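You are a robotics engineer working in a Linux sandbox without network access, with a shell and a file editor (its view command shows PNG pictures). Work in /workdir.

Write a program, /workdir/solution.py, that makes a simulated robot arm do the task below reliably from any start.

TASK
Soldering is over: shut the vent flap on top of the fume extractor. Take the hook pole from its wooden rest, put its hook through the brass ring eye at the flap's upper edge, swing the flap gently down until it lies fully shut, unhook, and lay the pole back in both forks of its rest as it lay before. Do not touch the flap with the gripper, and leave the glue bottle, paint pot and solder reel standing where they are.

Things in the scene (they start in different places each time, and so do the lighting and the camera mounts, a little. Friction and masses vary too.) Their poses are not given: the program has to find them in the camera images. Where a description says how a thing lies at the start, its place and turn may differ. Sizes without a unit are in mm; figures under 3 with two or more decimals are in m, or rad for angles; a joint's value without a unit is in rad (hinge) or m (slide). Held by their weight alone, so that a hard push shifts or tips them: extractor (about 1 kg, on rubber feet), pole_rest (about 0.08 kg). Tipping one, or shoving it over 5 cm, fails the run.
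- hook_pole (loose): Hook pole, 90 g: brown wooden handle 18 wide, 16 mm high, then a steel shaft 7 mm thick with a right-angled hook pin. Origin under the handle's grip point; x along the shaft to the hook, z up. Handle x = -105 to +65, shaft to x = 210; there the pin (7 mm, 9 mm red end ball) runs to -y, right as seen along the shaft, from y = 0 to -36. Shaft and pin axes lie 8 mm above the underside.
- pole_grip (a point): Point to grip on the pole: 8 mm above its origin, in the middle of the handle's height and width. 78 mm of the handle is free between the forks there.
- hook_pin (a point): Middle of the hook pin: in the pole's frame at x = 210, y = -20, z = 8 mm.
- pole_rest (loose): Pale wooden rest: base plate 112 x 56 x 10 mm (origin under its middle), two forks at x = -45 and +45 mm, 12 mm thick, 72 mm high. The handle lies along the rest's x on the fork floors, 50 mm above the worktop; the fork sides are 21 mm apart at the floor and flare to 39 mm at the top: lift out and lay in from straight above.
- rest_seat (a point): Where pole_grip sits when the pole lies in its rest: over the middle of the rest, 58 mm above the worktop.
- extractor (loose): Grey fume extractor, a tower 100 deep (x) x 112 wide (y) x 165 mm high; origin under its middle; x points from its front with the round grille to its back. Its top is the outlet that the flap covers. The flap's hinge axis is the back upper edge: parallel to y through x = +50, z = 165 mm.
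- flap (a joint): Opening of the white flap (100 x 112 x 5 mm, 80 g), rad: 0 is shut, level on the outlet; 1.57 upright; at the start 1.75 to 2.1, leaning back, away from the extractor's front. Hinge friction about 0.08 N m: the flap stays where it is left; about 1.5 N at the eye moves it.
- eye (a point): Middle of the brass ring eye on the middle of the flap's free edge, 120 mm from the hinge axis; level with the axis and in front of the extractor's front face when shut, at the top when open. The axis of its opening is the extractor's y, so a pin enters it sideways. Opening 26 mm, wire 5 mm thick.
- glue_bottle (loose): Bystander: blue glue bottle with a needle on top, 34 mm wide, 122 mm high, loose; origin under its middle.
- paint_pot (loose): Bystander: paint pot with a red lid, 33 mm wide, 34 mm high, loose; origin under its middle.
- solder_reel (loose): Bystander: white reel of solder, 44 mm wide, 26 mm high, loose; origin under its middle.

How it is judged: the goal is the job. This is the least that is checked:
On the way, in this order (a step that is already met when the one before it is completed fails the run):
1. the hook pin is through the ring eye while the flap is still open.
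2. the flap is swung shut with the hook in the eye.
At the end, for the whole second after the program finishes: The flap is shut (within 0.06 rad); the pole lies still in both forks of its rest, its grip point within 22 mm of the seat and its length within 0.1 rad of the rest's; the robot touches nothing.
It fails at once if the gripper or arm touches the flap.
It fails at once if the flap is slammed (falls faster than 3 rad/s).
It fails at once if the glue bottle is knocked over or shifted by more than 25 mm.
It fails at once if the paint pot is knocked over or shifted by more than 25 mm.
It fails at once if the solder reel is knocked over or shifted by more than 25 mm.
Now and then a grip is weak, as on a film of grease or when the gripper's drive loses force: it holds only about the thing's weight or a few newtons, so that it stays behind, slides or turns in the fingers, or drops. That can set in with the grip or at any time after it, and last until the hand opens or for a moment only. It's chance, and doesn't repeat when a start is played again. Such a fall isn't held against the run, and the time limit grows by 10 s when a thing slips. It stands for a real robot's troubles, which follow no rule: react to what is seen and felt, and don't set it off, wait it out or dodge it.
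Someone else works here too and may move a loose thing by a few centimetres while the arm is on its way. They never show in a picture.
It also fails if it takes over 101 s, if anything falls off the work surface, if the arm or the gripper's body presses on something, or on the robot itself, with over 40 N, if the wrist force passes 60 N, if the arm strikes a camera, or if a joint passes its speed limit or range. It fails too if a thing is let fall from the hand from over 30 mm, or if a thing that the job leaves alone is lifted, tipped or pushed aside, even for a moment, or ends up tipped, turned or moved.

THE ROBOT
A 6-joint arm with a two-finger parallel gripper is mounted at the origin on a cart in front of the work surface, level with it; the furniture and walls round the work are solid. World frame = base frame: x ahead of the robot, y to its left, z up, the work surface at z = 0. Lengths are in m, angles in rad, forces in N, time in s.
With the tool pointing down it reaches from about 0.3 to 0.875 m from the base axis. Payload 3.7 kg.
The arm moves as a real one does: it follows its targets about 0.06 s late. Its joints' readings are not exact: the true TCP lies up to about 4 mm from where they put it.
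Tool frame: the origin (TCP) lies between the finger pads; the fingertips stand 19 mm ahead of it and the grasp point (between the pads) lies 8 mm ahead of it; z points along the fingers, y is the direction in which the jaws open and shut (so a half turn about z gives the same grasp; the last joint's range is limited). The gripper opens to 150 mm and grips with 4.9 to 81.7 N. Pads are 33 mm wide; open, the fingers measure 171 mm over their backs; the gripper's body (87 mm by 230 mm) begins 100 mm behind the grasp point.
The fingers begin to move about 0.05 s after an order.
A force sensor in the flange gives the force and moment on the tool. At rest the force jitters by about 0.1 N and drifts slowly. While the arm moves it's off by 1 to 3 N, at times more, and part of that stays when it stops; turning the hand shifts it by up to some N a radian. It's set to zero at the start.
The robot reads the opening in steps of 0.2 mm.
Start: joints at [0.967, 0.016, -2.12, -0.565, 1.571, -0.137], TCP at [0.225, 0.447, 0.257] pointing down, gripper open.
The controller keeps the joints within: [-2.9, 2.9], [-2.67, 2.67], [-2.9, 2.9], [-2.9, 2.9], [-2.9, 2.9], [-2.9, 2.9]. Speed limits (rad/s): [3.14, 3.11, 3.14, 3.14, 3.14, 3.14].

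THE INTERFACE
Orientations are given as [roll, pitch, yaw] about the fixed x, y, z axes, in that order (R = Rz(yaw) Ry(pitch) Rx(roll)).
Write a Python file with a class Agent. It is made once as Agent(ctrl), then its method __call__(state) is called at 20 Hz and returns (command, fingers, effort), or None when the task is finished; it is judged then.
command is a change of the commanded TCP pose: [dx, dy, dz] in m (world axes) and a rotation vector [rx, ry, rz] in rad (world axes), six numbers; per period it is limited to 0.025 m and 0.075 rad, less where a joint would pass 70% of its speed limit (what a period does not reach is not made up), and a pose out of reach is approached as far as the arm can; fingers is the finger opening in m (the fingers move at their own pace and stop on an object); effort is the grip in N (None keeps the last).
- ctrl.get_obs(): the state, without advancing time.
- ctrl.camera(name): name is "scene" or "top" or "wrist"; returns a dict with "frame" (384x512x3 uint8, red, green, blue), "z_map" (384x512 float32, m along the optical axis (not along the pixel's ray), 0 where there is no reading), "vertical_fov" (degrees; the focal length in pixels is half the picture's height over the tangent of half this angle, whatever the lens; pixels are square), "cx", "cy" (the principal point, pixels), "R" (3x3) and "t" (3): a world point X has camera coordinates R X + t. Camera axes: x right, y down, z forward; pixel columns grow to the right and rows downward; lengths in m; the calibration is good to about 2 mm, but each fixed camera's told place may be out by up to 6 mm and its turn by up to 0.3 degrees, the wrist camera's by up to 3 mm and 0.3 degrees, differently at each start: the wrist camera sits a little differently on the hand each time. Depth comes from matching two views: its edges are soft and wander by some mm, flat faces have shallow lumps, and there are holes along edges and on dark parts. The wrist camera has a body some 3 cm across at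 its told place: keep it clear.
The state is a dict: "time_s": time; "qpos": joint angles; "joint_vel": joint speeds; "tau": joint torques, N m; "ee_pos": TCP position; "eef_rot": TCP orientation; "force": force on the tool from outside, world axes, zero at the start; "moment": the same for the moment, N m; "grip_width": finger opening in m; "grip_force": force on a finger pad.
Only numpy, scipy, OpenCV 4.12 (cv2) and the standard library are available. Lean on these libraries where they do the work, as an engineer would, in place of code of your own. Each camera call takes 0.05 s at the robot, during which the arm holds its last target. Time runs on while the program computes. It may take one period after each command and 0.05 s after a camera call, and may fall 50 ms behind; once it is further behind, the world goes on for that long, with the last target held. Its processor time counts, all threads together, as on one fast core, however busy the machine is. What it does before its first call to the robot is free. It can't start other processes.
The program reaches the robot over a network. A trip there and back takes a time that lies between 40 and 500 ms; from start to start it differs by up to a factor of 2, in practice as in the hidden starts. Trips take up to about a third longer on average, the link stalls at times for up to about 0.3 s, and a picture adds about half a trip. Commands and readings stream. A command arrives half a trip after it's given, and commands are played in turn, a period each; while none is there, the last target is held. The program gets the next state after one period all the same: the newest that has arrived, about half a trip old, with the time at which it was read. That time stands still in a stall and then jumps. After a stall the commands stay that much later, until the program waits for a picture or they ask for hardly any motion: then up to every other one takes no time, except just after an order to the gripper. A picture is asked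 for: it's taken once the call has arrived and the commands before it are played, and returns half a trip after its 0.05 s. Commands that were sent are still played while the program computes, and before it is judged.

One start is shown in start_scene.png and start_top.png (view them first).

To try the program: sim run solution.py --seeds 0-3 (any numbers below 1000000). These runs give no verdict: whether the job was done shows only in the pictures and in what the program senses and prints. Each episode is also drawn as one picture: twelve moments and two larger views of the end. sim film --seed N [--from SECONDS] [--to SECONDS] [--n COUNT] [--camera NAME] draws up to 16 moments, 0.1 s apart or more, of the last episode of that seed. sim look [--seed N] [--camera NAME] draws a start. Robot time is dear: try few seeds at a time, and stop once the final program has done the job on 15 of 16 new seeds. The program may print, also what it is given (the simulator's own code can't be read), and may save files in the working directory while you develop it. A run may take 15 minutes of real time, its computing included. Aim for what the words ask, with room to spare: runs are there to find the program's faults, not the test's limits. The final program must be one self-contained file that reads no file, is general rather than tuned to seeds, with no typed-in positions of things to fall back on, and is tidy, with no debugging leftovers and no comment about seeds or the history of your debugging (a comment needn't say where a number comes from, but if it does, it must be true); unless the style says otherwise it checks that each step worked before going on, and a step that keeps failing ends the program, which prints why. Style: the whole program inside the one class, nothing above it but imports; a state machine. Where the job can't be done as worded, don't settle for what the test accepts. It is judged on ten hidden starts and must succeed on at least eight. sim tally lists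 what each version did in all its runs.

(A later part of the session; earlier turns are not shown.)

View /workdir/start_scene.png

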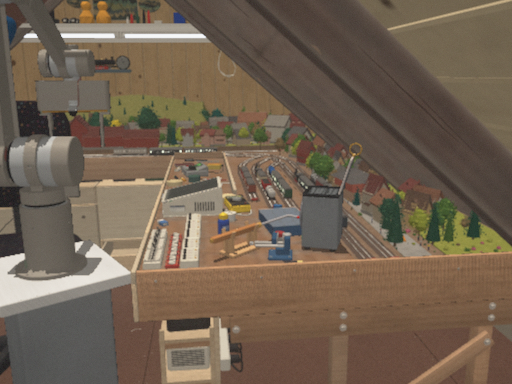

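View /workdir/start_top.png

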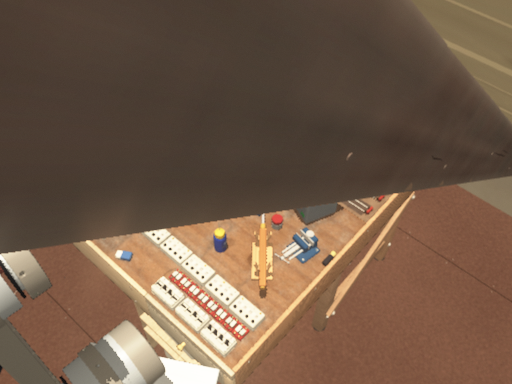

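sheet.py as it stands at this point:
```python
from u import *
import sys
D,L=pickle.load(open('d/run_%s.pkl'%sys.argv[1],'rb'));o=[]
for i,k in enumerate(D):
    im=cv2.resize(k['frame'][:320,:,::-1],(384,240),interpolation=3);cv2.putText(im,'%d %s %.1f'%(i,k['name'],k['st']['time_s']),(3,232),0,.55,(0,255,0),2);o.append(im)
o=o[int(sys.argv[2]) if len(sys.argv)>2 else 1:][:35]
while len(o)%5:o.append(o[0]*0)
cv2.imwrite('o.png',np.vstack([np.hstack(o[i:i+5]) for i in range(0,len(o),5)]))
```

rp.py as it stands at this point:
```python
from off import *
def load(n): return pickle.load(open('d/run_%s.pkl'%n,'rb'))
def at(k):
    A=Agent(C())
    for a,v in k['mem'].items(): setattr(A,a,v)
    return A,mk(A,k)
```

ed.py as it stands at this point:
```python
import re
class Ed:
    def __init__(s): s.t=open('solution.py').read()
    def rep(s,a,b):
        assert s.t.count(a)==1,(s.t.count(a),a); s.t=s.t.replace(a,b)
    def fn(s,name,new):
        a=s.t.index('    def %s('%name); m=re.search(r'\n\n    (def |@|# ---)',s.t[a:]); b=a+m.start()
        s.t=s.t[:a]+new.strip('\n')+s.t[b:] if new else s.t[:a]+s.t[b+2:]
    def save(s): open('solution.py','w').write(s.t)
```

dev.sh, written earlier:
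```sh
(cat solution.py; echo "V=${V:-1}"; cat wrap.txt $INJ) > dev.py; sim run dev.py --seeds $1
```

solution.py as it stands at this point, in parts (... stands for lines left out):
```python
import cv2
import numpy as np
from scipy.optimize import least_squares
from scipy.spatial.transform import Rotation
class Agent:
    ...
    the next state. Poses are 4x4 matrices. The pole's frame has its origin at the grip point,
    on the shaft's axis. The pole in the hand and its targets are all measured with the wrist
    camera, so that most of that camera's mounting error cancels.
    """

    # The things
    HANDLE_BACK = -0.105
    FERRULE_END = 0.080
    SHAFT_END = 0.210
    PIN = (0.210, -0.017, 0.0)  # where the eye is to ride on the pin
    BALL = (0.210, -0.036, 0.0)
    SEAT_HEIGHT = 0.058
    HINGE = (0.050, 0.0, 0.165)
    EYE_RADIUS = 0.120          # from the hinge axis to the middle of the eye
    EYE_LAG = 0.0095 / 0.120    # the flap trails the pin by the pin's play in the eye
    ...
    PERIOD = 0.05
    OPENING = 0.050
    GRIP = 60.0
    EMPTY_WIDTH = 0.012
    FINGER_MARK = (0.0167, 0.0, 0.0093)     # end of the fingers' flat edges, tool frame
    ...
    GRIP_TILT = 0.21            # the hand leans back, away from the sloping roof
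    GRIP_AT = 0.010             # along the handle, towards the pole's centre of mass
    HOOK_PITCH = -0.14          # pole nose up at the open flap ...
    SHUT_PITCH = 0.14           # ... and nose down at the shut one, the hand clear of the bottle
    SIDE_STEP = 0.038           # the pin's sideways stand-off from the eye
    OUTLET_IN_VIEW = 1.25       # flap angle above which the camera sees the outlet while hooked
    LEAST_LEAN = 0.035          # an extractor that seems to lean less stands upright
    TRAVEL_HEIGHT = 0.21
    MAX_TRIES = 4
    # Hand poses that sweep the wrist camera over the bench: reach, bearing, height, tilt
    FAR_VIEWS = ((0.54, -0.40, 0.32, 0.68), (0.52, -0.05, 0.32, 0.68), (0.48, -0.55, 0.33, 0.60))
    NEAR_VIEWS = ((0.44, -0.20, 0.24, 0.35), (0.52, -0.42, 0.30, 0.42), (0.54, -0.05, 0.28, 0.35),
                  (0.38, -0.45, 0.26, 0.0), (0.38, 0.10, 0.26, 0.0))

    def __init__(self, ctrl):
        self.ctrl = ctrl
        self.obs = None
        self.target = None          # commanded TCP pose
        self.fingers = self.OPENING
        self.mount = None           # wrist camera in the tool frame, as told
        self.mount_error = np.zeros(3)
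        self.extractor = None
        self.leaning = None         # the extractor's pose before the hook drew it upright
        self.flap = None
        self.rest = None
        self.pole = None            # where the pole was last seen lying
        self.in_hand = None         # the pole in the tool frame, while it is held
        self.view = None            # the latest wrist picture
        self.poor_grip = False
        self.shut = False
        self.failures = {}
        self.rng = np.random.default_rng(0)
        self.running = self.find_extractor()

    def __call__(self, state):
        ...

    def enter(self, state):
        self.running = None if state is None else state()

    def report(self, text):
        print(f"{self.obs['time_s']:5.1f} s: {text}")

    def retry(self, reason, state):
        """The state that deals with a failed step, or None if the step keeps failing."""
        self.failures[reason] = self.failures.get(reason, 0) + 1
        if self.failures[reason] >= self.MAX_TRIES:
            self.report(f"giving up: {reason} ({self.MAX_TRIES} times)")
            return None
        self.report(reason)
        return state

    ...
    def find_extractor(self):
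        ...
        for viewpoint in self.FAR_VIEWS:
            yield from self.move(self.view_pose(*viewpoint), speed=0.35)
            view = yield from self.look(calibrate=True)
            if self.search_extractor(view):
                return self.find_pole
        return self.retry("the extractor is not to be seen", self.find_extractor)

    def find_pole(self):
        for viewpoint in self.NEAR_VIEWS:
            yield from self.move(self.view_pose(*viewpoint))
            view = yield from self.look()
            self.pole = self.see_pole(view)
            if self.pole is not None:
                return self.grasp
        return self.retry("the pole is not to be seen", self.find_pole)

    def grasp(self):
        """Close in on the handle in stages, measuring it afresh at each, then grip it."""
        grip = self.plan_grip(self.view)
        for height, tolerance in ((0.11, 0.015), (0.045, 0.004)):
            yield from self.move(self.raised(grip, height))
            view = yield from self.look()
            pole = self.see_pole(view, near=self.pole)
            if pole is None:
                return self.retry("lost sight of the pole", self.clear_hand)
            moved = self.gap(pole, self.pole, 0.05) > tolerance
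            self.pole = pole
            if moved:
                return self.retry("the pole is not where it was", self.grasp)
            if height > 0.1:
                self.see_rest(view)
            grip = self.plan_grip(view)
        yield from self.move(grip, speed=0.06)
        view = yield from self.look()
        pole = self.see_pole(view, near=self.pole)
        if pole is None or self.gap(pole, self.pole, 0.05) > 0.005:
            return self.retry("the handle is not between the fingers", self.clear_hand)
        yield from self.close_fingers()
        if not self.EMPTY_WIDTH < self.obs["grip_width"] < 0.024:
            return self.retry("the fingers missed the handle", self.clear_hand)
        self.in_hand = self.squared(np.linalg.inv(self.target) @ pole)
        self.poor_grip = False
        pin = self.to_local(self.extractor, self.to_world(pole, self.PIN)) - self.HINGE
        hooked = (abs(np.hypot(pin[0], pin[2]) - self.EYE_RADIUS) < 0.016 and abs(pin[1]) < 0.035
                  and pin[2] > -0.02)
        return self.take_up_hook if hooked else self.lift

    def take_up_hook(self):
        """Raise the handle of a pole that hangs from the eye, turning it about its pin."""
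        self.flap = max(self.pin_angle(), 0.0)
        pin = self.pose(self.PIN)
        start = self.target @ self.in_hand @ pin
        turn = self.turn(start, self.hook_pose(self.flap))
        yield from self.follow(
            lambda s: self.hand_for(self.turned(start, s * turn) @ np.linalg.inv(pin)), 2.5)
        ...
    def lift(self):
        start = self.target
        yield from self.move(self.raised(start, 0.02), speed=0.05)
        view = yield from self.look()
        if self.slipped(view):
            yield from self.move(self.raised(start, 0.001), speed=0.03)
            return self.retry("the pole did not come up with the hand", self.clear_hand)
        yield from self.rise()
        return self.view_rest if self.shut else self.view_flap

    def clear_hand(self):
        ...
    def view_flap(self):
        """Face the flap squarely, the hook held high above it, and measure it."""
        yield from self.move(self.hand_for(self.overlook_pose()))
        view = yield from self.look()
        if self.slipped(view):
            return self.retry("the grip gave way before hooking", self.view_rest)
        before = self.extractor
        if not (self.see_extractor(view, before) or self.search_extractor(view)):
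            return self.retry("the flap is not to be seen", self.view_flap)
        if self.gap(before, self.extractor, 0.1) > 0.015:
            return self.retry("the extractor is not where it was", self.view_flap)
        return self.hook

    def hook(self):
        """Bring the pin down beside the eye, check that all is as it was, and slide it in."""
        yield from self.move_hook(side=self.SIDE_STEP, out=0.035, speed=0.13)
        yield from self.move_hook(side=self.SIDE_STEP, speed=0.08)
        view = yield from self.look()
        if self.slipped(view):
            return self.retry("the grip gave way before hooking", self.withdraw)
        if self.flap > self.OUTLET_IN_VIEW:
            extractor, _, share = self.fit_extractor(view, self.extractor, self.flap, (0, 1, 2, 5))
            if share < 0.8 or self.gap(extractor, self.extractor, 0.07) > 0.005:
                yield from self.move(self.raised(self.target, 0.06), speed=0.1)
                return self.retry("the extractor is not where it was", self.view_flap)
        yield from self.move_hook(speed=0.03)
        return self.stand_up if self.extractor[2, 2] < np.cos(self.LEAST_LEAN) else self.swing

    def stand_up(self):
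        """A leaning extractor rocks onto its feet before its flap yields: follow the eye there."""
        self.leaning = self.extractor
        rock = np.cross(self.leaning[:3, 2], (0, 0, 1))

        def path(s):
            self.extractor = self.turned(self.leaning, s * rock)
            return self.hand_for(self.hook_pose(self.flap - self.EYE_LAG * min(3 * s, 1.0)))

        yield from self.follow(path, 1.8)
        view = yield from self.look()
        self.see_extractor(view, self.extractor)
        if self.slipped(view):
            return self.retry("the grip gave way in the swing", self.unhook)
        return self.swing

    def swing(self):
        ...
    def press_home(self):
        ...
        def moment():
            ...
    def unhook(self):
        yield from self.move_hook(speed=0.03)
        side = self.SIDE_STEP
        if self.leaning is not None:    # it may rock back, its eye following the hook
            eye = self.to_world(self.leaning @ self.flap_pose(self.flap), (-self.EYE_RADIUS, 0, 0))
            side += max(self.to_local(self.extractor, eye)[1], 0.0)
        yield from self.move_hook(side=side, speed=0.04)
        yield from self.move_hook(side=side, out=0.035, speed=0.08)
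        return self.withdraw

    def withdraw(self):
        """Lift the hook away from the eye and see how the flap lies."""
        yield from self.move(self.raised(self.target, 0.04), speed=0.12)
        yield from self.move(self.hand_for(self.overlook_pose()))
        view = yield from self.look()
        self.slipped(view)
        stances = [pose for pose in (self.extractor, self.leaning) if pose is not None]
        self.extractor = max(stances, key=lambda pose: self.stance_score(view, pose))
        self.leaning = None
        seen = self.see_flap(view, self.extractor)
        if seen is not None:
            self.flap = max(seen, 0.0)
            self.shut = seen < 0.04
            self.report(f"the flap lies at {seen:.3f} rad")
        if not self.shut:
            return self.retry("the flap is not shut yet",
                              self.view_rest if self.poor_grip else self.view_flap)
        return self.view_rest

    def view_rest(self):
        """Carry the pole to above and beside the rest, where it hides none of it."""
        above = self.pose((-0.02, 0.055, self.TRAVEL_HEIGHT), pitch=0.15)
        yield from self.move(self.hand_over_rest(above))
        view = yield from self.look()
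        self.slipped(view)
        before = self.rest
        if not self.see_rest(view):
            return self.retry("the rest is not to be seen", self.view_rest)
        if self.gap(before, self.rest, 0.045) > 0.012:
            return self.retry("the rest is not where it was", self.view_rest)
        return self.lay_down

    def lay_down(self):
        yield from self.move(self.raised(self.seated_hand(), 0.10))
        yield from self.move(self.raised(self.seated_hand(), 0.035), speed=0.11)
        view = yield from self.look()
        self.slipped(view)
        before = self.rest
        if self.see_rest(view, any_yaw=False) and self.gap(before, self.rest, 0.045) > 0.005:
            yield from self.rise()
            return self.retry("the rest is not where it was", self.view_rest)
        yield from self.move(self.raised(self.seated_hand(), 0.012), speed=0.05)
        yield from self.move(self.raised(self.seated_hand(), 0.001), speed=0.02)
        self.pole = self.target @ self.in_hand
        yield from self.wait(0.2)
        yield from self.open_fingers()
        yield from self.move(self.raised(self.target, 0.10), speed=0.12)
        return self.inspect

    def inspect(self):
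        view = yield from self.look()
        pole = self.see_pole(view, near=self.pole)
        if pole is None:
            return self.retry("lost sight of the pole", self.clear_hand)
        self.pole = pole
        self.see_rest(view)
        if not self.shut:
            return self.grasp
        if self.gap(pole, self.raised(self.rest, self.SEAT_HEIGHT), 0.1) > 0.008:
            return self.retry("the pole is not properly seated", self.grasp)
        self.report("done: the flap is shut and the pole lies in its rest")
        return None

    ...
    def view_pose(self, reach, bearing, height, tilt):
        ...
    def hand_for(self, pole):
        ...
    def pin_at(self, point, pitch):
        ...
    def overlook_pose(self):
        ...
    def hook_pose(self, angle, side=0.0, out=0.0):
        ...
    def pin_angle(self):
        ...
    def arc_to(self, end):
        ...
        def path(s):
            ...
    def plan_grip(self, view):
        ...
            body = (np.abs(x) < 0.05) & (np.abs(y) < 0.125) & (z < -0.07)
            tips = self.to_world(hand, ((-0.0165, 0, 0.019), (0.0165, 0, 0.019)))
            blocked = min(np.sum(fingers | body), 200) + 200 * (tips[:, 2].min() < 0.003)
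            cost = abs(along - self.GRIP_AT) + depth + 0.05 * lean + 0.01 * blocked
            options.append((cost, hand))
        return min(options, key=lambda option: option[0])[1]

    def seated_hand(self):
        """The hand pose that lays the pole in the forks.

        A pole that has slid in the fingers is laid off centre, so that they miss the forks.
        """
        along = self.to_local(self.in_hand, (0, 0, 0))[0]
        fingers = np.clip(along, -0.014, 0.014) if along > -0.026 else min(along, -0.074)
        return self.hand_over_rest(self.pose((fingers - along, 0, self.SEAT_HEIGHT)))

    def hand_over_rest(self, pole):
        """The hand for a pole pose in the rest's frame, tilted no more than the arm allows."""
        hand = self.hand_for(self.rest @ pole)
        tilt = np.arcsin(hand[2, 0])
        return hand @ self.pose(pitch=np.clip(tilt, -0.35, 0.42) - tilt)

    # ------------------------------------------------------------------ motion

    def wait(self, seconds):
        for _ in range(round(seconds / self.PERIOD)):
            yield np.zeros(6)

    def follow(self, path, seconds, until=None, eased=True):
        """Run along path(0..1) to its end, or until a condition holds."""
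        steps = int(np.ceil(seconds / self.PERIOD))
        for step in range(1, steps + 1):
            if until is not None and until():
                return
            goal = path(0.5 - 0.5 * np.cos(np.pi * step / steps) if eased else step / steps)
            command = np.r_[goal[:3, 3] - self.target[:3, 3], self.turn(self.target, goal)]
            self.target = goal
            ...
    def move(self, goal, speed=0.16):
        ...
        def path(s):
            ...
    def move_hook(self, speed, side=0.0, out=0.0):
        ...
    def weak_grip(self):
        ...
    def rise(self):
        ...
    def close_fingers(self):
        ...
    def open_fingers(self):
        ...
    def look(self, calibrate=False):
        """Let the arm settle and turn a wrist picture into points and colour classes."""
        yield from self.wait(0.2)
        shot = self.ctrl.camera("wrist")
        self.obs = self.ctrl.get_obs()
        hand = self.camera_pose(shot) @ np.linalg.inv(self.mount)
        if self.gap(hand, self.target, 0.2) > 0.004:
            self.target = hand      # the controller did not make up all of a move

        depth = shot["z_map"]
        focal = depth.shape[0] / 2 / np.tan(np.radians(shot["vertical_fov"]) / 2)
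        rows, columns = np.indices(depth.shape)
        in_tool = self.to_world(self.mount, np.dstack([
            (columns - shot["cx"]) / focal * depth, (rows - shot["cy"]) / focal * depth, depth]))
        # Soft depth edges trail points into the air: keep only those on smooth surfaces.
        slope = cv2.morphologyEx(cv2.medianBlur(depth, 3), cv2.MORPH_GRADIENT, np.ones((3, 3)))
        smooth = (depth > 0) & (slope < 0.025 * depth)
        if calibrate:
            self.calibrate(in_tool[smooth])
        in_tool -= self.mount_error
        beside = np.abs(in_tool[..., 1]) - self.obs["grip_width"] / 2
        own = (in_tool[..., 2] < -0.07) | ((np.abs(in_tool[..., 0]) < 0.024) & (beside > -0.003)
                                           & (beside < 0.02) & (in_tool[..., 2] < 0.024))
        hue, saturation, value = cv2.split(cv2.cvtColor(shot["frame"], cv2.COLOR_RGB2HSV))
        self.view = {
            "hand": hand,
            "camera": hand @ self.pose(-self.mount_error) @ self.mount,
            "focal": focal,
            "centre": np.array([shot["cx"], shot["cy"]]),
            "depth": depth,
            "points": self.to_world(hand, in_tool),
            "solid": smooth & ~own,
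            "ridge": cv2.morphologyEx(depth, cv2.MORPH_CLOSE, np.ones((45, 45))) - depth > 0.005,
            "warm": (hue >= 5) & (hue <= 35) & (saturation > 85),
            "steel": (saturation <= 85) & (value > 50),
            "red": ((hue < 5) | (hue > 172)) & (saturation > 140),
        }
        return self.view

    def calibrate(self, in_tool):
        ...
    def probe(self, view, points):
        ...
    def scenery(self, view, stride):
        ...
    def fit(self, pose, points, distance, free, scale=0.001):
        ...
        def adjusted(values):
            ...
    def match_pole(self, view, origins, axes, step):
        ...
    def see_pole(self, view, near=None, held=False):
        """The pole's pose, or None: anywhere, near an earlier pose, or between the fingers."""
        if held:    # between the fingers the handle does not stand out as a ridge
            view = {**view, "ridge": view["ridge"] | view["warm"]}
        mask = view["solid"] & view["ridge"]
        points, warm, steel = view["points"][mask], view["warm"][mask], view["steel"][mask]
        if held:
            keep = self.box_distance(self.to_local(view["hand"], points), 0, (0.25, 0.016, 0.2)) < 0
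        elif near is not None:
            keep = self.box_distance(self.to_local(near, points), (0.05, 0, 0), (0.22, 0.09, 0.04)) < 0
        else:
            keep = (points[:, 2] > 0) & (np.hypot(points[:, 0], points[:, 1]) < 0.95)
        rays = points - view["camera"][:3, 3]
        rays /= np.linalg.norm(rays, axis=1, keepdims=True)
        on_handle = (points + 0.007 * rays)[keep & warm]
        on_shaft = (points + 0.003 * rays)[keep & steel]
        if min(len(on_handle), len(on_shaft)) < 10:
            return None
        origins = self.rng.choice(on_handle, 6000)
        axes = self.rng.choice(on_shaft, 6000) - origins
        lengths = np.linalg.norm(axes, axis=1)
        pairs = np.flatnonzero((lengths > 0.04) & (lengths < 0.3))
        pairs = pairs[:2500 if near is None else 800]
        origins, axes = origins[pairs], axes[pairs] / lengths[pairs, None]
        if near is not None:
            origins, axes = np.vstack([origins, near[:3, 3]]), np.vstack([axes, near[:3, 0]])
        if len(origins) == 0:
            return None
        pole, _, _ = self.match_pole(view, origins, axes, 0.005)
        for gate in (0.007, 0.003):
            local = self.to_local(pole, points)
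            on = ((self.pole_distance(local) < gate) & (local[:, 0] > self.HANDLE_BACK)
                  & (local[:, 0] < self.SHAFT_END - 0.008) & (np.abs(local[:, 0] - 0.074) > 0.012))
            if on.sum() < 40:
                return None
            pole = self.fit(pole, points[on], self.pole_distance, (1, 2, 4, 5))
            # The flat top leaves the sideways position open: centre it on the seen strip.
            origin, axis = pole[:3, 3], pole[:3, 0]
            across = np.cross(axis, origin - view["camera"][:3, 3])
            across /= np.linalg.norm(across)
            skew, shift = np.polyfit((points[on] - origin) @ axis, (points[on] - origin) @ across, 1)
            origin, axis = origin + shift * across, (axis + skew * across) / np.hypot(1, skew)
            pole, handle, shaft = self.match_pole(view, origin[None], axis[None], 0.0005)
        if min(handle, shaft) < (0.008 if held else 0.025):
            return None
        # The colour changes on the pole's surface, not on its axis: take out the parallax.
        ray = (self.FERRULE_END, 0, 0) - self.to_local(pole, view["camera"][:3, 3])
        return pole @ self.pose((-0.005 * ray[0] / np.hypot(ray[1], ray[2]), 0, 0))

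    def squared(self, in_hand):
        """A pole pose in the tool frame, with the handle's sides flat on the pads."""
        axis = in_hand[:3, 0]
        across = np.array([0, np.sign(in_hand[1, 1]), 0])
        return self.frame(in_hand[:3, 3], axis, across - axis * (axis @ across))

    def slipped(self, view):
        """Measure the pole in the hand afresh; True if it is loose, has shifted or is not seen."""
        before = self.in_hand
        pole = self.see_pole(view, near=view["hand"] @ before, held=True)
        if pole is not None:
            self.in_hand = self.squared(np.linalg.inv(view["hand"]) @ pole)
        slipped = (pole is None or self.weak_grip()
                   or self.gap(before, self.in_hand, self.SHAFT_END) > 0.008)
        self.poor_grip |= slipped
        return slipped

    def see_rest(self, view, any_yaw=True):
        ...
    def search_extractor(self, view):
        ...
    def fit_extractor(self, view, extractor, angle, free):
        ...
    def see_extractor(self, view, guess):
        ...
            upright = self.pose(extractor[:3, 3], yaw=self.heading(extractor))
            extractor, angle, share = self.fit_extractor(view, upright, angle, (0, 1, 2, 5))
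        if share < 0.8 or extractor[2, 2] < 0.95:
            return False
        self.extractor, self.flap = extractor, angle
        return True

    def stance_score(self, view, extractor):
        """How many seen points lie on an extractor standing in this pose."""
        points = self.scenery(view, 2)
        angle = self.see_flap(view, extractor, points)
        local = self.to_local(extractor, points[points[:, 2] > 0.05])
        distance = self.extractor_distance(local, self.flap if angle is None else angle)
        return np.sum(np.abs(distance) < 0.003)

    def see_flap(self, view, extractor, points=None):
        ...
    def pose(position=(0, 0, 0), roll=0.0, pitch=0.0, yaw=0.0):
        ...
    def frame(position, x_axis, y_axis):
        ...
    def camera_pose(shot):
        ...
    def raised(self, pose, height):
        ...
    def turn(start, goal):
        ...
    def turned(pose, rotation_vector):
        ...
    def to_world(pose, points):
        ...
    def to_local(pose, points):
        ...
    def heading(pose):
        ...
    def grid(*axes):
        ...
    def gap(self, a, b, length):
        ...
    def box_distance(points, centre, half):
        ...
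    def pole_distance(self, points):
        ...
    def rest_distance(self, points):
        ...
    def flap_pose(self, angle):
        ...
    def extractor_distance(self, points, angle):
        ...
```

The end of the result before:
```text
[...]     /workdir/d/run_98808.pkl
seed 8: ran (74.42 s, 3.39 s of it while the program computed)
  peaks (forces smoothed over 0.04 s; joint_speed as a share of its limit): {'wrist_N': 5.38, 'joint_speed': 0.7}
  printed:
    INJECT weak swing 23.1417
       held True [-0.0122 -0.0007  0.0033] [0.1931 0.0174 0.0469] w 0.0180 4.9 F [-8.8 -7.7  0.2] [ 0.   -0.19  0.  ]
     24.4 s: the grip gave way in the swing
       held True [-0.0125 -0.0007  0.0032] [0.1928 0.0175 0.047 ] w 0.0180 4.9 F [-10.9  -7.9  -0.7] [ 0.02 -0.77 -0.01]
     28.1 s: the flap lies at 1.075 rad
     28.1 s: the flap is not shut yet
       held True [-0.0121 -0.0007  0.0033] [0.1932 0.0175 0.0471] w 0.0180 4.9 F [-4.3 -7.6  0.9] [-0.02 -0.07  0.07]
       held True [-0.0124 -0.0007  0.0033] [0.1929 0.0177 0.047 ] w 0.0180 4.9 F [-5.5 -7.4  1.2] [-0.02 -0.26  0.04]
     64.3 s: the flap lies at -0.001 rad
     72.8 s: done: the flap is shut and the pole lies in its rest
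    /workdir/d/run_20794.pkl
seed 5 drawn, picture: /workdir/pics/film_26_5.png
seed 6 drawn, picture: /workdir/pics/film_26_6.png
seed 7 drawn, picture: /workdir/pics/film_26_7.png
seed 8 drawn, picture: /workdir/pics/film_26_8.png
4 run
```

```bash
cd /workdir; python3 sheet.py 31299 6; cp o.png o2.png; python3 sheet.py 11641 9; python3 -c "
from rp import *
for n,I in ((31299,range(7,22)),(11641,range(10,14)),(98808,range(14,21))):
  D,L=load(n)
  for i in I:
    k=D[i];A,v=at(k)
    print(n,i,k['name'],s(A.pole),s(A.in_hand),k['st']['grip_width'],k['st']['qpos'][2].round(2))
"
```

View /workdir/o2.png

View /workdir/o.png

```text
31299 7 find_pole [ 0.5013 -0.0498  0.0618  0.     -0.0023 -0.2763] None 0.049909999999999996 -2.66
31299 8 grasp [ 0.5621 -0.0777  0.0619  0.      0.0862 -0.5455] None 0.049909999999999996 -2.17
31299 9 grasp [ 0.5616 -0.0773  0.0625  0.      0.0872 -0.5475] None 0.049909999999999996 -2.21
31299 10 grasp [ 0.5611 -0.0772  0.0628 -0.      0.0871 -0.5479] None 0.049909999999999996 -2.23
31299 11 lift [ 0.5611 -0.0772  0.0628 -0.      0.0871 -0.5479] [-0.0141 -0.0007 -0.0002  3.1405 -0.2103  0.0055] 0.015841 -2.22
31299 12 view_flap [ 0.5611 -0.0772  0.0628 -0.      0.0871 -0.5479] [-0.0144 -0.0006 -0.0008  3.1413 -0.2103  0.0014] 0.015841 -2.13
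31299 13 hook [ 0.5611 -0.0772  0.0628 -0.      0.0871 -0.5479] [-0.0142 -0.0006 -0.0009  3.141  -0.2108  0.0026] 0.015841 -1.85
31299 14 swing [ 0.5611 -0.0772  0.0628 -0.      0.0871 -0.5479] [-0.0144 -0.0007 -0.0009  3.141  -0.2116  0.0028] 0.015841 -2.04
31299 15 swing [ 0.5611 -0.0772  0.0628 -0.      0.0871 -0.5479] [-0.0144 -0.0007 -0.0008  3.141  -0.2103  0.0027] 0.015841 -2.07
31299 16 swing [ 0.5611 -0.0772  0.0628 -0.      0.0871 -0.5479] [-0.0142 -0.0006 -0.0007  3.1411 -0.2095  0.0025] 0.015841 -2.09
31299 17 swing [ 0.5611 -0.0772  0.0628 -0.      0.0871 -0.5479] [-0.0144 -0.0007 -0.0008  3.1412 -0.2095  0.0021] 0.015841 -2.1
31299 18 withdraw [ 0.5611 -0.0772  0.0628 -0.      0.0871 -0.5479] [-0.0145 -0.0007 -0.0008  3.1411 -0.2101  0.0025] 0.015841 -2.13
31299 19 view_flap [ 0.5611 -0.0772  0.0628 -0.      0.0871 -0.5479] [-0.0142 -0.0006 -0.0008  3.1412 -0.2104  0.0017] 0.015841 -2.13
31299 20 view_flap [ 0.5611 -0.0772  0.0628 -0.      0.0871 -0.5479] [-0.0142 -0.0006 -0.0008  3.1411 -0.2098  0.0025] 0.015841 -2.07
31299 21 hook [ 0.5611 -0.0772  0.0628 -0.      0.0871 -0.5479] [-0.0142 -0.0007 -0.0007  3.1414 -0.2096  0.0011] 0.015841 -1.97
11641 10 swing [ 0.5018 -0.1052  0.0622  0.     -0.0012  0.1071] [-0.0093 -0.0004  0.0003 -3.1413 -0.2091 -0.0013] 0.000434 -2.12
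11641 11 find_pole [ 0.5018 -0.1052  0.0622  0.     -0.0012  0.1071] None 0.049909999999999996 -2.66
11641 12 grasp [ 0.506  -0.1204  0.0088 -0.     -0.1612 -0.4301] None 0.049909999999999996 -2.29
11641 13 find_pole [ 0.506  -0.1204  0.0088 -0.     -0.1612 -0.4301] None 0.049909999999999996 -2.65
98808 14 find_pole [ 0.4944 -0.127   0.0591  0.      0.0007  0.1778] None 0.049909999999999996 -2.65
98808 15 grasp [ 0.4876 -0.1175  0.0432  0.     -0.3356 -0.2575] None 0.049909999999999996 -2.65
98808 16 grasp [ 0.4873 -0.1175  0.0437 -0.     -0.3354 -0.2592] None 0.049909999999999996 -2.64
98808 17 grasp [ 0.4878 -0.1179  0.0439 -0.     -0.3364 -0.2559] None 0.049909999999999996 -2.6
98808 18 lift [ 0.4878 -0.1179  0.0439 -0.     -0.3364 -0.2559] [-0.0099  0.      0.0017  3.1415 -0.1271  0.0007] 0.018011 -2.62
98808 19 view_rest [ 0.4878 -0.1179  0.0439 -0.     -0.3364 -0.2559] [-0.0097 -0.0005  0.0014 -3.1413 -0.1262 -0.0026] 0.018011 -2.22
98808 20 lay_down [ 0.4878 -0.1179  0.0439 -0.     -0.3364 -0.2559] [-0.0097 -0.0004  0.0014 -3.1411 -0.1259 -0.0035] 0.018011 -2.41
```

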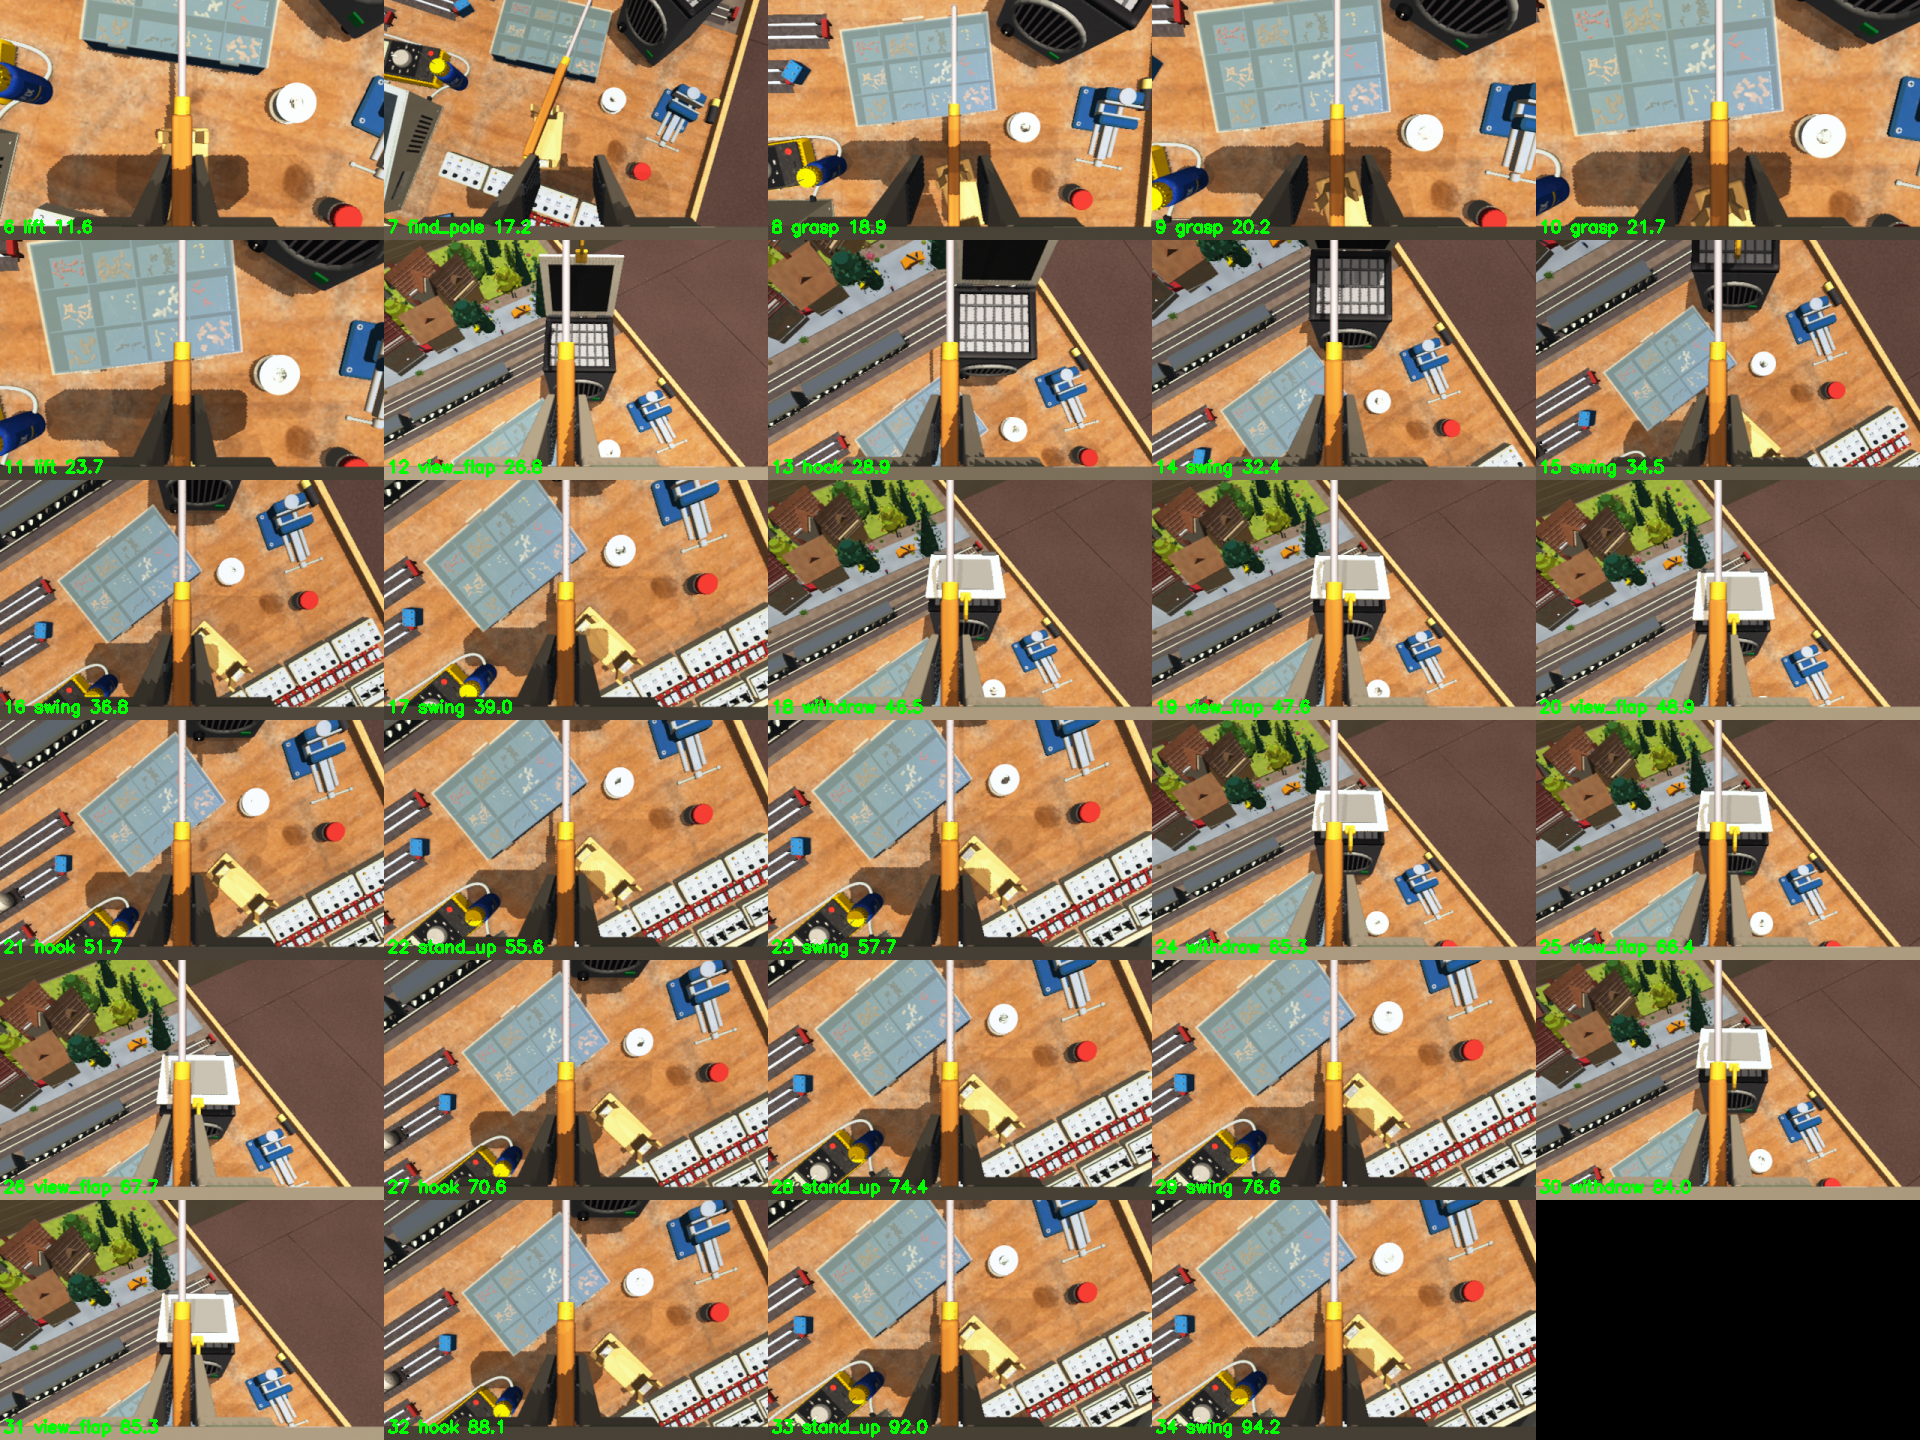

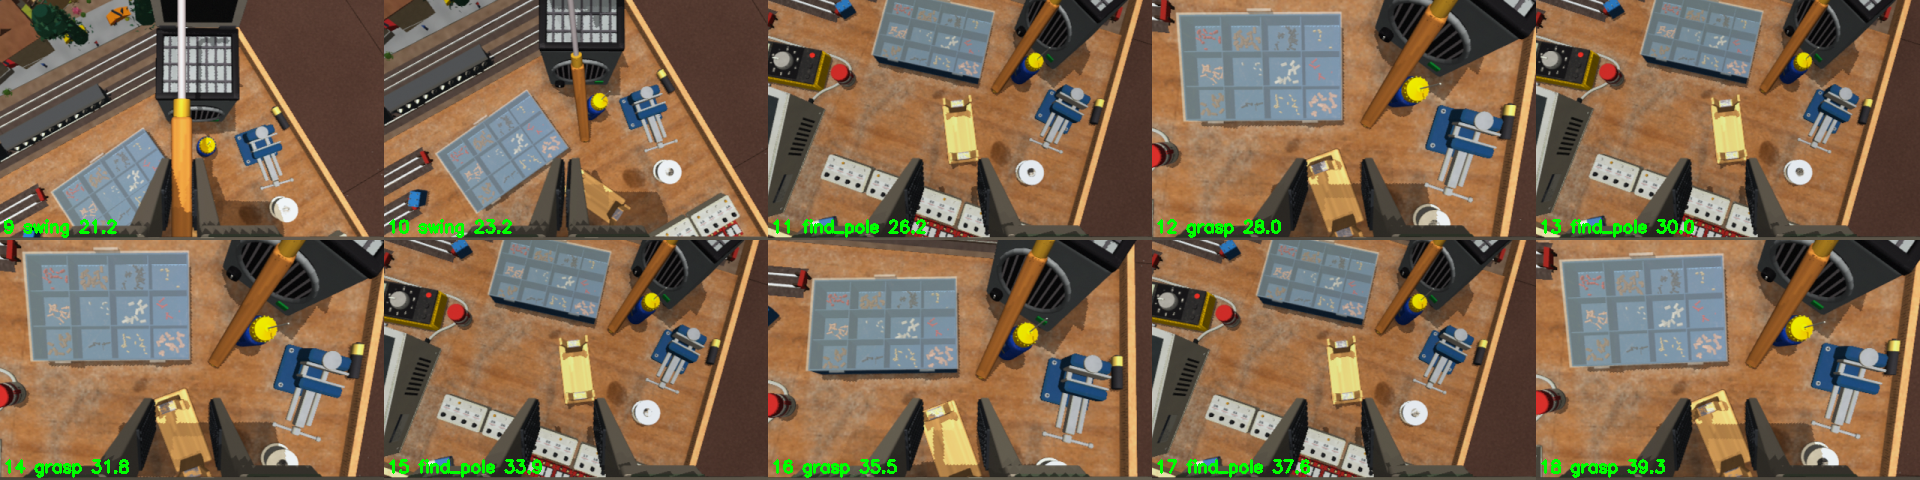

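```bash
cd /workdir; python3 - <<'E'
from ed import *
e=Ed()
e.rep("        self.poor_grip = False\n        self.shut","        self.roll = 0.0             # of the held pole about its axis: 0 with the pin to the right\n        self.poor_grip = False\n        self.hooked_once = False\n        self.shut")
e.rep("        self.failures = {}\n","        self.near_views = deque(self.NEAR_VIEWS)\n        self.failures = {}\n")
e.t="from collections import deque\n\n"+e.t
e.fn('find_pole','''
    def find_pole(self):
        for _ in self.NEAR_VIEWS:
            yield from self.move(self.view_pose(*self.near_views[0]))
            view = yield from self.look()
            self.pole = self.see_pole(view)
            if self.pole is not None:
                return self.grasp
            self.near_views.rotate(-1)
        return self.retry("the pole is not to be seen", self.find_pole, tries=2)
''')
e.rep('''    def retry(self, reason, state):''','''    def retry(self, reason, state, tries=4):''')
e.rep("self.failures[reason] >= self.MAX_TRIES","self.failures[reason] >= tries");e.rep("{self.MAX_TRIES}","{tries}");e.rep("    MAX_TRIES = 4\n","")
e.rep("(0.52, -0.42, 0.30, 0.42)","(0.50, -0.36, 0.32, 0.55)")
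e.fn('grasp','''
    def grasp(self):
        """Close in on the handle in stages, measuring it afresh at each, then grip it."""
        roll = None
        for height, speed, tolerance in ((0.12, 0.16, 0.015), (0.045, 0.16, 0.004), (0, 0.06, 0.004)):
            offset = self.pole[:3, :3] @ (0.25 * height if roll is None else 0, 0, height)
            yield from self.move(self.pose(offset) @ self.plan_grip(self.view), speed)
            view = yield from self.look()
            before, self.pole = self.pole, self.see_pole(view, near=self.pole)
            if self.pole is None:
                self.near_views.rotate(-1)
                return self.retry("lost sight of the pole", self.clear_hand)
            if self.gap(before, self.pole, 0.05) > tolerance:
                yield from self.move(self.raised(self.target, 0.12 - height))
                return self.retry("the pole is not where it was", self.grasp)
            if roll is None:
                roll = self.see_roll(view)
                if not self.see_rest(view) and self.rest is None:
                    return self.retry("the rest is not to be seen", self.grasp)
        yield from self.close_fingers()
        if not self.EMPTY_WIDTH < self.obs["grip_width"] < self.HANDLE_WIDTH + 0.003:
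            return self.retry("the fingers missed the handle", self.clear_hand)
        # The pads square the handle up; the opening tells on which pair of its sides.
        if self.obs["grip_width"] < self.HANDLE_WIDTH - 0.0012:
            self.roll = np.copysign(np.pi / 2, roll)
        else:
            self.roll = np.pi * round(roll / np.pi)
        self.in_hand = self.squared(np.linalg.inv(self.target) @ self.pole)
        self.poor_grip = False
        pin = self.to_local(self.extractor, self.to_world(self.pole, self.PIN)) - self.HINGE
        hooked = (abs(np.hypot(pin[0], pin[2]) - self.EYE_RADIUS) < 0.016 and abs(pin[1]) < 0.035
                  and pin[2] > -0.02)
        return self.take_up_hook if hooked else self.lift
''')
e.rep("    FERRULE_END =","    HANDLE_WIDTH = 0.018\n    FERRULE_END =")
e.rep('''        return self.view_rest if self.shut else self.view_flap
''','''        if self.roll:
            return self.retry("the pole lay rolled over", self.view_rest)
        return self.view_rest if self.shut else self.view_flap
''')
e.rep('''        before = self.extractor
        if not (''','''        if self.hooked_once and self.check_flap(view) and self.flap < self.OUTLET_IN_VIEW + 0.2:
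            return self.view_rest if self.shut else self.hook
        before = self.extractor
        if not (''')
e.rep('''        yield from self.move_hook(speed=0.03)
        return self.stand_up''','''        yield from self.move_hook(speed=0.03)
        self.hooked_once = True
        return self.stand_up''')
a=e.t.index("        stances = [");b=e.t.index("        if not self.shut:\n            return self.retry(\"the flap is not shut")
e.t=e.t[:a]+"        self.check_flap(view)\n"+e.t[b:]
e.rep('''    def stance_score''','''    def check_flap(self, view):
        """See how the extractor and flap were left by the hook; True if the flap is seen."""
        stances = [pose for pose in (self.extractor, self.leaning) if pose is not None]
        self.extractor = max(stances, key=lambda pose: self.stance_score(view, pose))
        self.leaning = None
        seen = self.see_flap(view, self.extractor)
        if seen is None:
            return False
        self.flap = max(seen, 0.0)
        self.shut = seen < 0.04
        self.report(f"the flap lies at {seen:.3f} rad")
        return True

    def stance_score''')
e.rep('''        self.see_extractor(view, self.extractor)
        if self.slipped''','''        if self.flap > self.OUTLET_IN_VIEW:
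            self.see_extractor(view, self.extractor)
        if self.slipped''')
e.rep('''            "ridge": cv2.morphologyEx(depth, cv2.MORPH_CLOSE, np.ones((45, 45))) - depth > 0.005,
''','''            "ridge": np.select([depth < 0.28, depth < 0.38], around[:2], around[2]) - depth > 0.005,
''')
e.rep('''        hue, saturation, value''','''        # A ridge is about as narrow as the handle, which is fewer pixels the farther it is.
        around = [cv2.morphologyEx(depth, cv2.MORPH_CLOSE, np.ones((n, n))) for n in (45, 29, 23)]
        hue, saturation, value''')
e.rep('''            "red": ((hue < 5) | (hue > 172)) & (saturation > 140),
''','''            "red": ((hue < 5) | (hue > 172)) & (saturation > 140),
''')
e.rep("(0.008 if held else 0.025)","(0.008 if held else 0.04 if near is None else 0.015)")
e.rep('''    def squared''','''    def see_roll(self, view):
        """How far the lying pole is rolled about its axis, from where its pin is seen."""
        rolls = np.arange(-np.pi, np.pi, np.pi / 18)
        marks = self.grid((self.SHAFT_END,), np.linspace(-0.012, self.BALL[1], 9), (0.0,))
        marks = np.array([self.to_world(self.pole @ self.pose(roll=roll), marks) for roll in rolls])
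        index, behind = self.probe(view, marks)
        close = np.abs(behind + 0.002) < 0.007
        pin = close & view["steel"][index] & view["ridge"][index]
        ball = (np.abs(behind[:, -1]) < 0.012) & view["red"][index][:, -1]
        empty = (behind > 0.008) & ~view["ridge"][index]
        return rolls[np.argmax(pin.sum(1) + 5 * ball - empty.sum(1) - 0.5 * np.abs(rolls))]

    def squared''')
e.fn('seated_hand','''
    def seated_hand(self):
        """The hand pose that lays the pole in the forks.

        A pole that has slid in the fingers is laid off centre, so that they miss the forks.
        One that was picked up rolled over is rolled back as far as the hand has room to, and
        let go just above the fork floors to settle on its next side.
        """
        along = self.to_local(self.in_hand, (0, 0, 0))[0]
        fingers = np.clip(along, -0.014, 0.014) if along > -0.026 else min(along, -0.074)
        seat = self.pose((fingers - along, 0, self.SEAT_HEIGHT))
        if not self.roll:
            return self.hand_over_rest(seat)
        points = self.around_rest
        for back in np.sign(self.roll) * np.linspace(0.95, 0.0, 11):
            ball = self.to_world(self.rest @ seat @ self.pose(roll=self.roll - back), self.BALL)
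            under = points[np.linalg.norm(points[:, :2] - ball[:2], axis=1) < 0.015, 2]
            rise = max(under.max(initial=0.0) + 0.004 - ball[2], 0.0)
            pole = self.pose((0, 0, 0.007 + 0.2 * rise)) @ seat @ self.pose(pitch=-rise / 0.255)
            hand = self.hand_for(self.rest @ pole @ self.pose(roll=-back))
            body = self.box_distance(self.to_local(hand, points), (0, 0, -0.15), (0.044, 0.115, 0.06))
            if np.sum(body < 0.015) < 3:
                break
        return hand
''')
e.rep('''            return self.retry("the rest is not where it was", self.view_rest)
        return self.lay_down''','''            return self.retry("the rest is not where it was", self.view_rest)
        self.around_rest = self.scenery(view, 2)
        return self.lay_down''')
e.rep("        self.rest = None\n","        self.rest = None\n        self.around_rest = None     # points on the things round the rest\n")
e.rep('''        if self.gap(pole, self.raised(self.rest, self.SEAT_HEIGHT), 0.1) > 0.008:
''','''        if self.gap(pole, self.raised(self.rest, self.SEAT_HEIGHT), 0.1) > 0.008:
''')
e.rep('''        pole = self.see_pole(view, near=view["hand"] @ before, held=True)
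        if pole is not None:
            self.in_hand = self.squared(np.linalg.inv(view["hand"]) @ pole)
        slipped = (pole is None or self.weak_grip()
''','''        pole = self.see_pole(view, near=view["hand"] @ before, held=True)
        seen = pole is not None and np.hypot(*self.to_local(pole, view["hand"][:3, 3])[1:]) < 0.035
        if seen:
            self.in_hand = self.squared(np.linalg.inv(view["hand"]) @ pole)
        slipped = (not seen or self.weak_grip()
''')
e.save()
E
python3 -c "
from rp import *
for f in glob.glob('d/run_*'):
  D,L=pickle.load(open(f,'rb'))
  for i,k in enumerate(D[:16]):
    if k['name']=='find_pole' or D[i-1]['name']=='find_pole':
      A,v=at(k);A.pole=A.see_pole(v,None if k['name']=='find_pole' else A.pole);print(f,i,s(A.pole),A.pole is not None and round(A.see_roll(v),2))
"; INJ=inj.txt V=0 sh dev.sh 5-6
```

```text
d/run_18464.pkl 2 [ 0.4755 -0.1569  0.0599  0.      0.0022  0.1455] -0.0
d/run_18464.pkl 3 [ 0.4754 -0.1565  0.0601 -0.     -0.0009  0.1373] -0.0
d/run_15120.pkl 2 [ 0.4826 -0.1401  0.0605  0.      0.0008 -0.1524] -0.0
d/run_15120.pkl 3 [ 0.4812 -0.1396  0.0608 -0.     -0.0023 -0.1567] -0.0
d/run_4223.pkl 2 [ 0.5249  0.0105  0.0623 -0.     -0.0033 -0.2907] -0.17
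d/run_4223.pkl 3 [ 0.5265  0.0102  0.0622  0.     -0.0042 -0.2885] -0.0
d/run_31299.pkl 2 [ 0.5021 -0.0496  0.0614 -0.     -0.0014 -0.2713] -0.0
d/run_31299.pkl 3 [ 0.5017 -0.049   0.0616 -0.     -0.0018 -0.2796] -0.0
d/run_31299.pkl 7 [ 0.5625 -0.0779  0.0619  0.      0.0861 -0.5455] 1.4
d/run_31299.pkl 8 [ 0.5613 -0.0772  0.0626  0.      0.0876 -0.5473] 1.4
d/run_91576.pkl 2 [ 0.4927 -0.0967  0.061   0.      0.0007 -0.2663] -0.17
d/run_91576.pkl 3 [ 0.4946 -0.0975  0.0618  0.     -0.0007 -0.2665] -0.0
d/run_91576.pkl 7 [ 0.4944 -0.0964  0.0609  0.     -0.     -0.2593] -0.17
d/run_91576.pkl 8 [ 0.495  -0.0968  0.0618 -0.     -0.0006 -0.2659] -0.0
d/run_91576.pkl 12 [ 0.4944 -0.0954  0.0609  0.     -0.0005 -0.2587] -0.17
d/run_91576.pkl 13 [ 0.4954 -0.0962  0.0618  0.     -0.0004 -0.2596] -0.0
d/run_76651.pkl 2 [ 0.4834 -0.1072  0.0619 -0.     -0.001   0.0259] -0.0
d/run_76651.pkl 3 [ 0.4859 -0.1079  0.0622  0.     -0.0024  0.0225] -0.0
d/run_98808.pkl 2 [ 0.4954 -0.1268  0.0585  0.      0.0049  0.1772] -0.0
d/run_98808.pkl 3 [ 0.4938 -0.1266  0.059   0.      0.0014  0.1754] -0.0
d/run_98808.pkl 14 [ 0.4876 -0.1175  0.0432  0.     -0.3355 -0.2575] -2.97
d/run_98808.pkl 15 [ 0.4874 -0.1175  0.0437  0.     -0.3354 -0.2592] 2.97
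d/run_11641.pkl 2 [ 0.5017 -0.1044  0.0612 -0.     -0.0003  0.1031] -0.0
d/run_11641.pkl 3 [ 0.5017 -0.1048  0.0619  0.     -0.0006  0.1043] -0.0
d/run_11641.pkl 11 None False
d/run_11641.pkl 12 None False
d/run_11641.pkl 13 None False
d/run_11641.pkl 14 None False
d/run_11641.pkl 15 None False
d/run_1608.pkl 2 [ 0.5107 -0.0699  0.0612  0.     -0.002  -0.1422] -0.17
d/run_1608.pkl 3 [ 0.513  -0.0706  0.0613  0.     -0.0019 -0.1409] -0.0
d/run_20794.pkl 2 [ 0.4972 -0.0925  0.0636  0.     -0.0003 -0.2437] -0.0
d/run_20794.pkl 3 [ 0.5017 -0.093   0.0636  0.     -0.0017 -0.2449] -0.0
d/run_10439.pkl 2 [ 0.4996 -0.0201  0.0585 -0.     -0.0033 -0.2703] -0.0
d/run_10439.pkl 3 [ 0.4985 -0.0203  0.0585  0.      0.0001 -0.2691] -0.0
seed 5: stopped at 101.01 s: out of time (101.01 s, 3.98 s of it while the program computed)
  peaks (forces smoothed over 0.04 s; joint_speed as a share of its limit): {'wrist_N': 4.03, 'joint_speed': 0.4}
  printed:
    INJECT drop view_flap 13.5917
     14.4 s: the pole slipped out of the fingers
     25.1 s: the pole lay rolled over
     26.1 s: the rest is not where it was
     63.4 s: the flap lies at 0.112 rad
     63.4 s: the flap is not shut yet
     64.5 s: the flap lies at 0.105 rad
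     78.3 s: the flap lies at 0.102 rad
     78.3 s: the flap is not shut yet
     79.5 s: the flap lies at 0.101 rad
     93.3 s: the flap lies at 0.107 rad
     93.3 s: the flap is not shut yet
     94.5 s: the flap lies at 0.105 rad
    /workdir/d/run_31299.pkl
seed 6: ran (69.21 s, 3.42 s of it while the program computed)
  peaks (forces smoothed over 0.04 s; joint_speed as a share of its limit): {'wrist_N': 21.47, 'joint_speed': 0.53}
  printed:
    INJECT drop swing 22.275
       held True [-0.0091 -0.0004  0.0003] [0.1964 0.0162 0.0439] w 0.0004 0.0 F [9.4 3.9 0.9] [-0.13 -0.02 -0.38]
     23.3 s: the grip gave way in the swing
     23.4 s: the pole slipped out of the fingers
       pole None
     40.2 s: the flap is not shut yet
     59.1 s: the flap lies at -0.001 rad
     67.6 s: done: the flap is shut and the pole lies in its rest
    /workdir/d/run_11641.pkl
seed 5 drawn, picture: /workdir/pics/film_28_5.png
seed 6 drawn, picture: /workdir/pics/film_28_6.png
2 run
```

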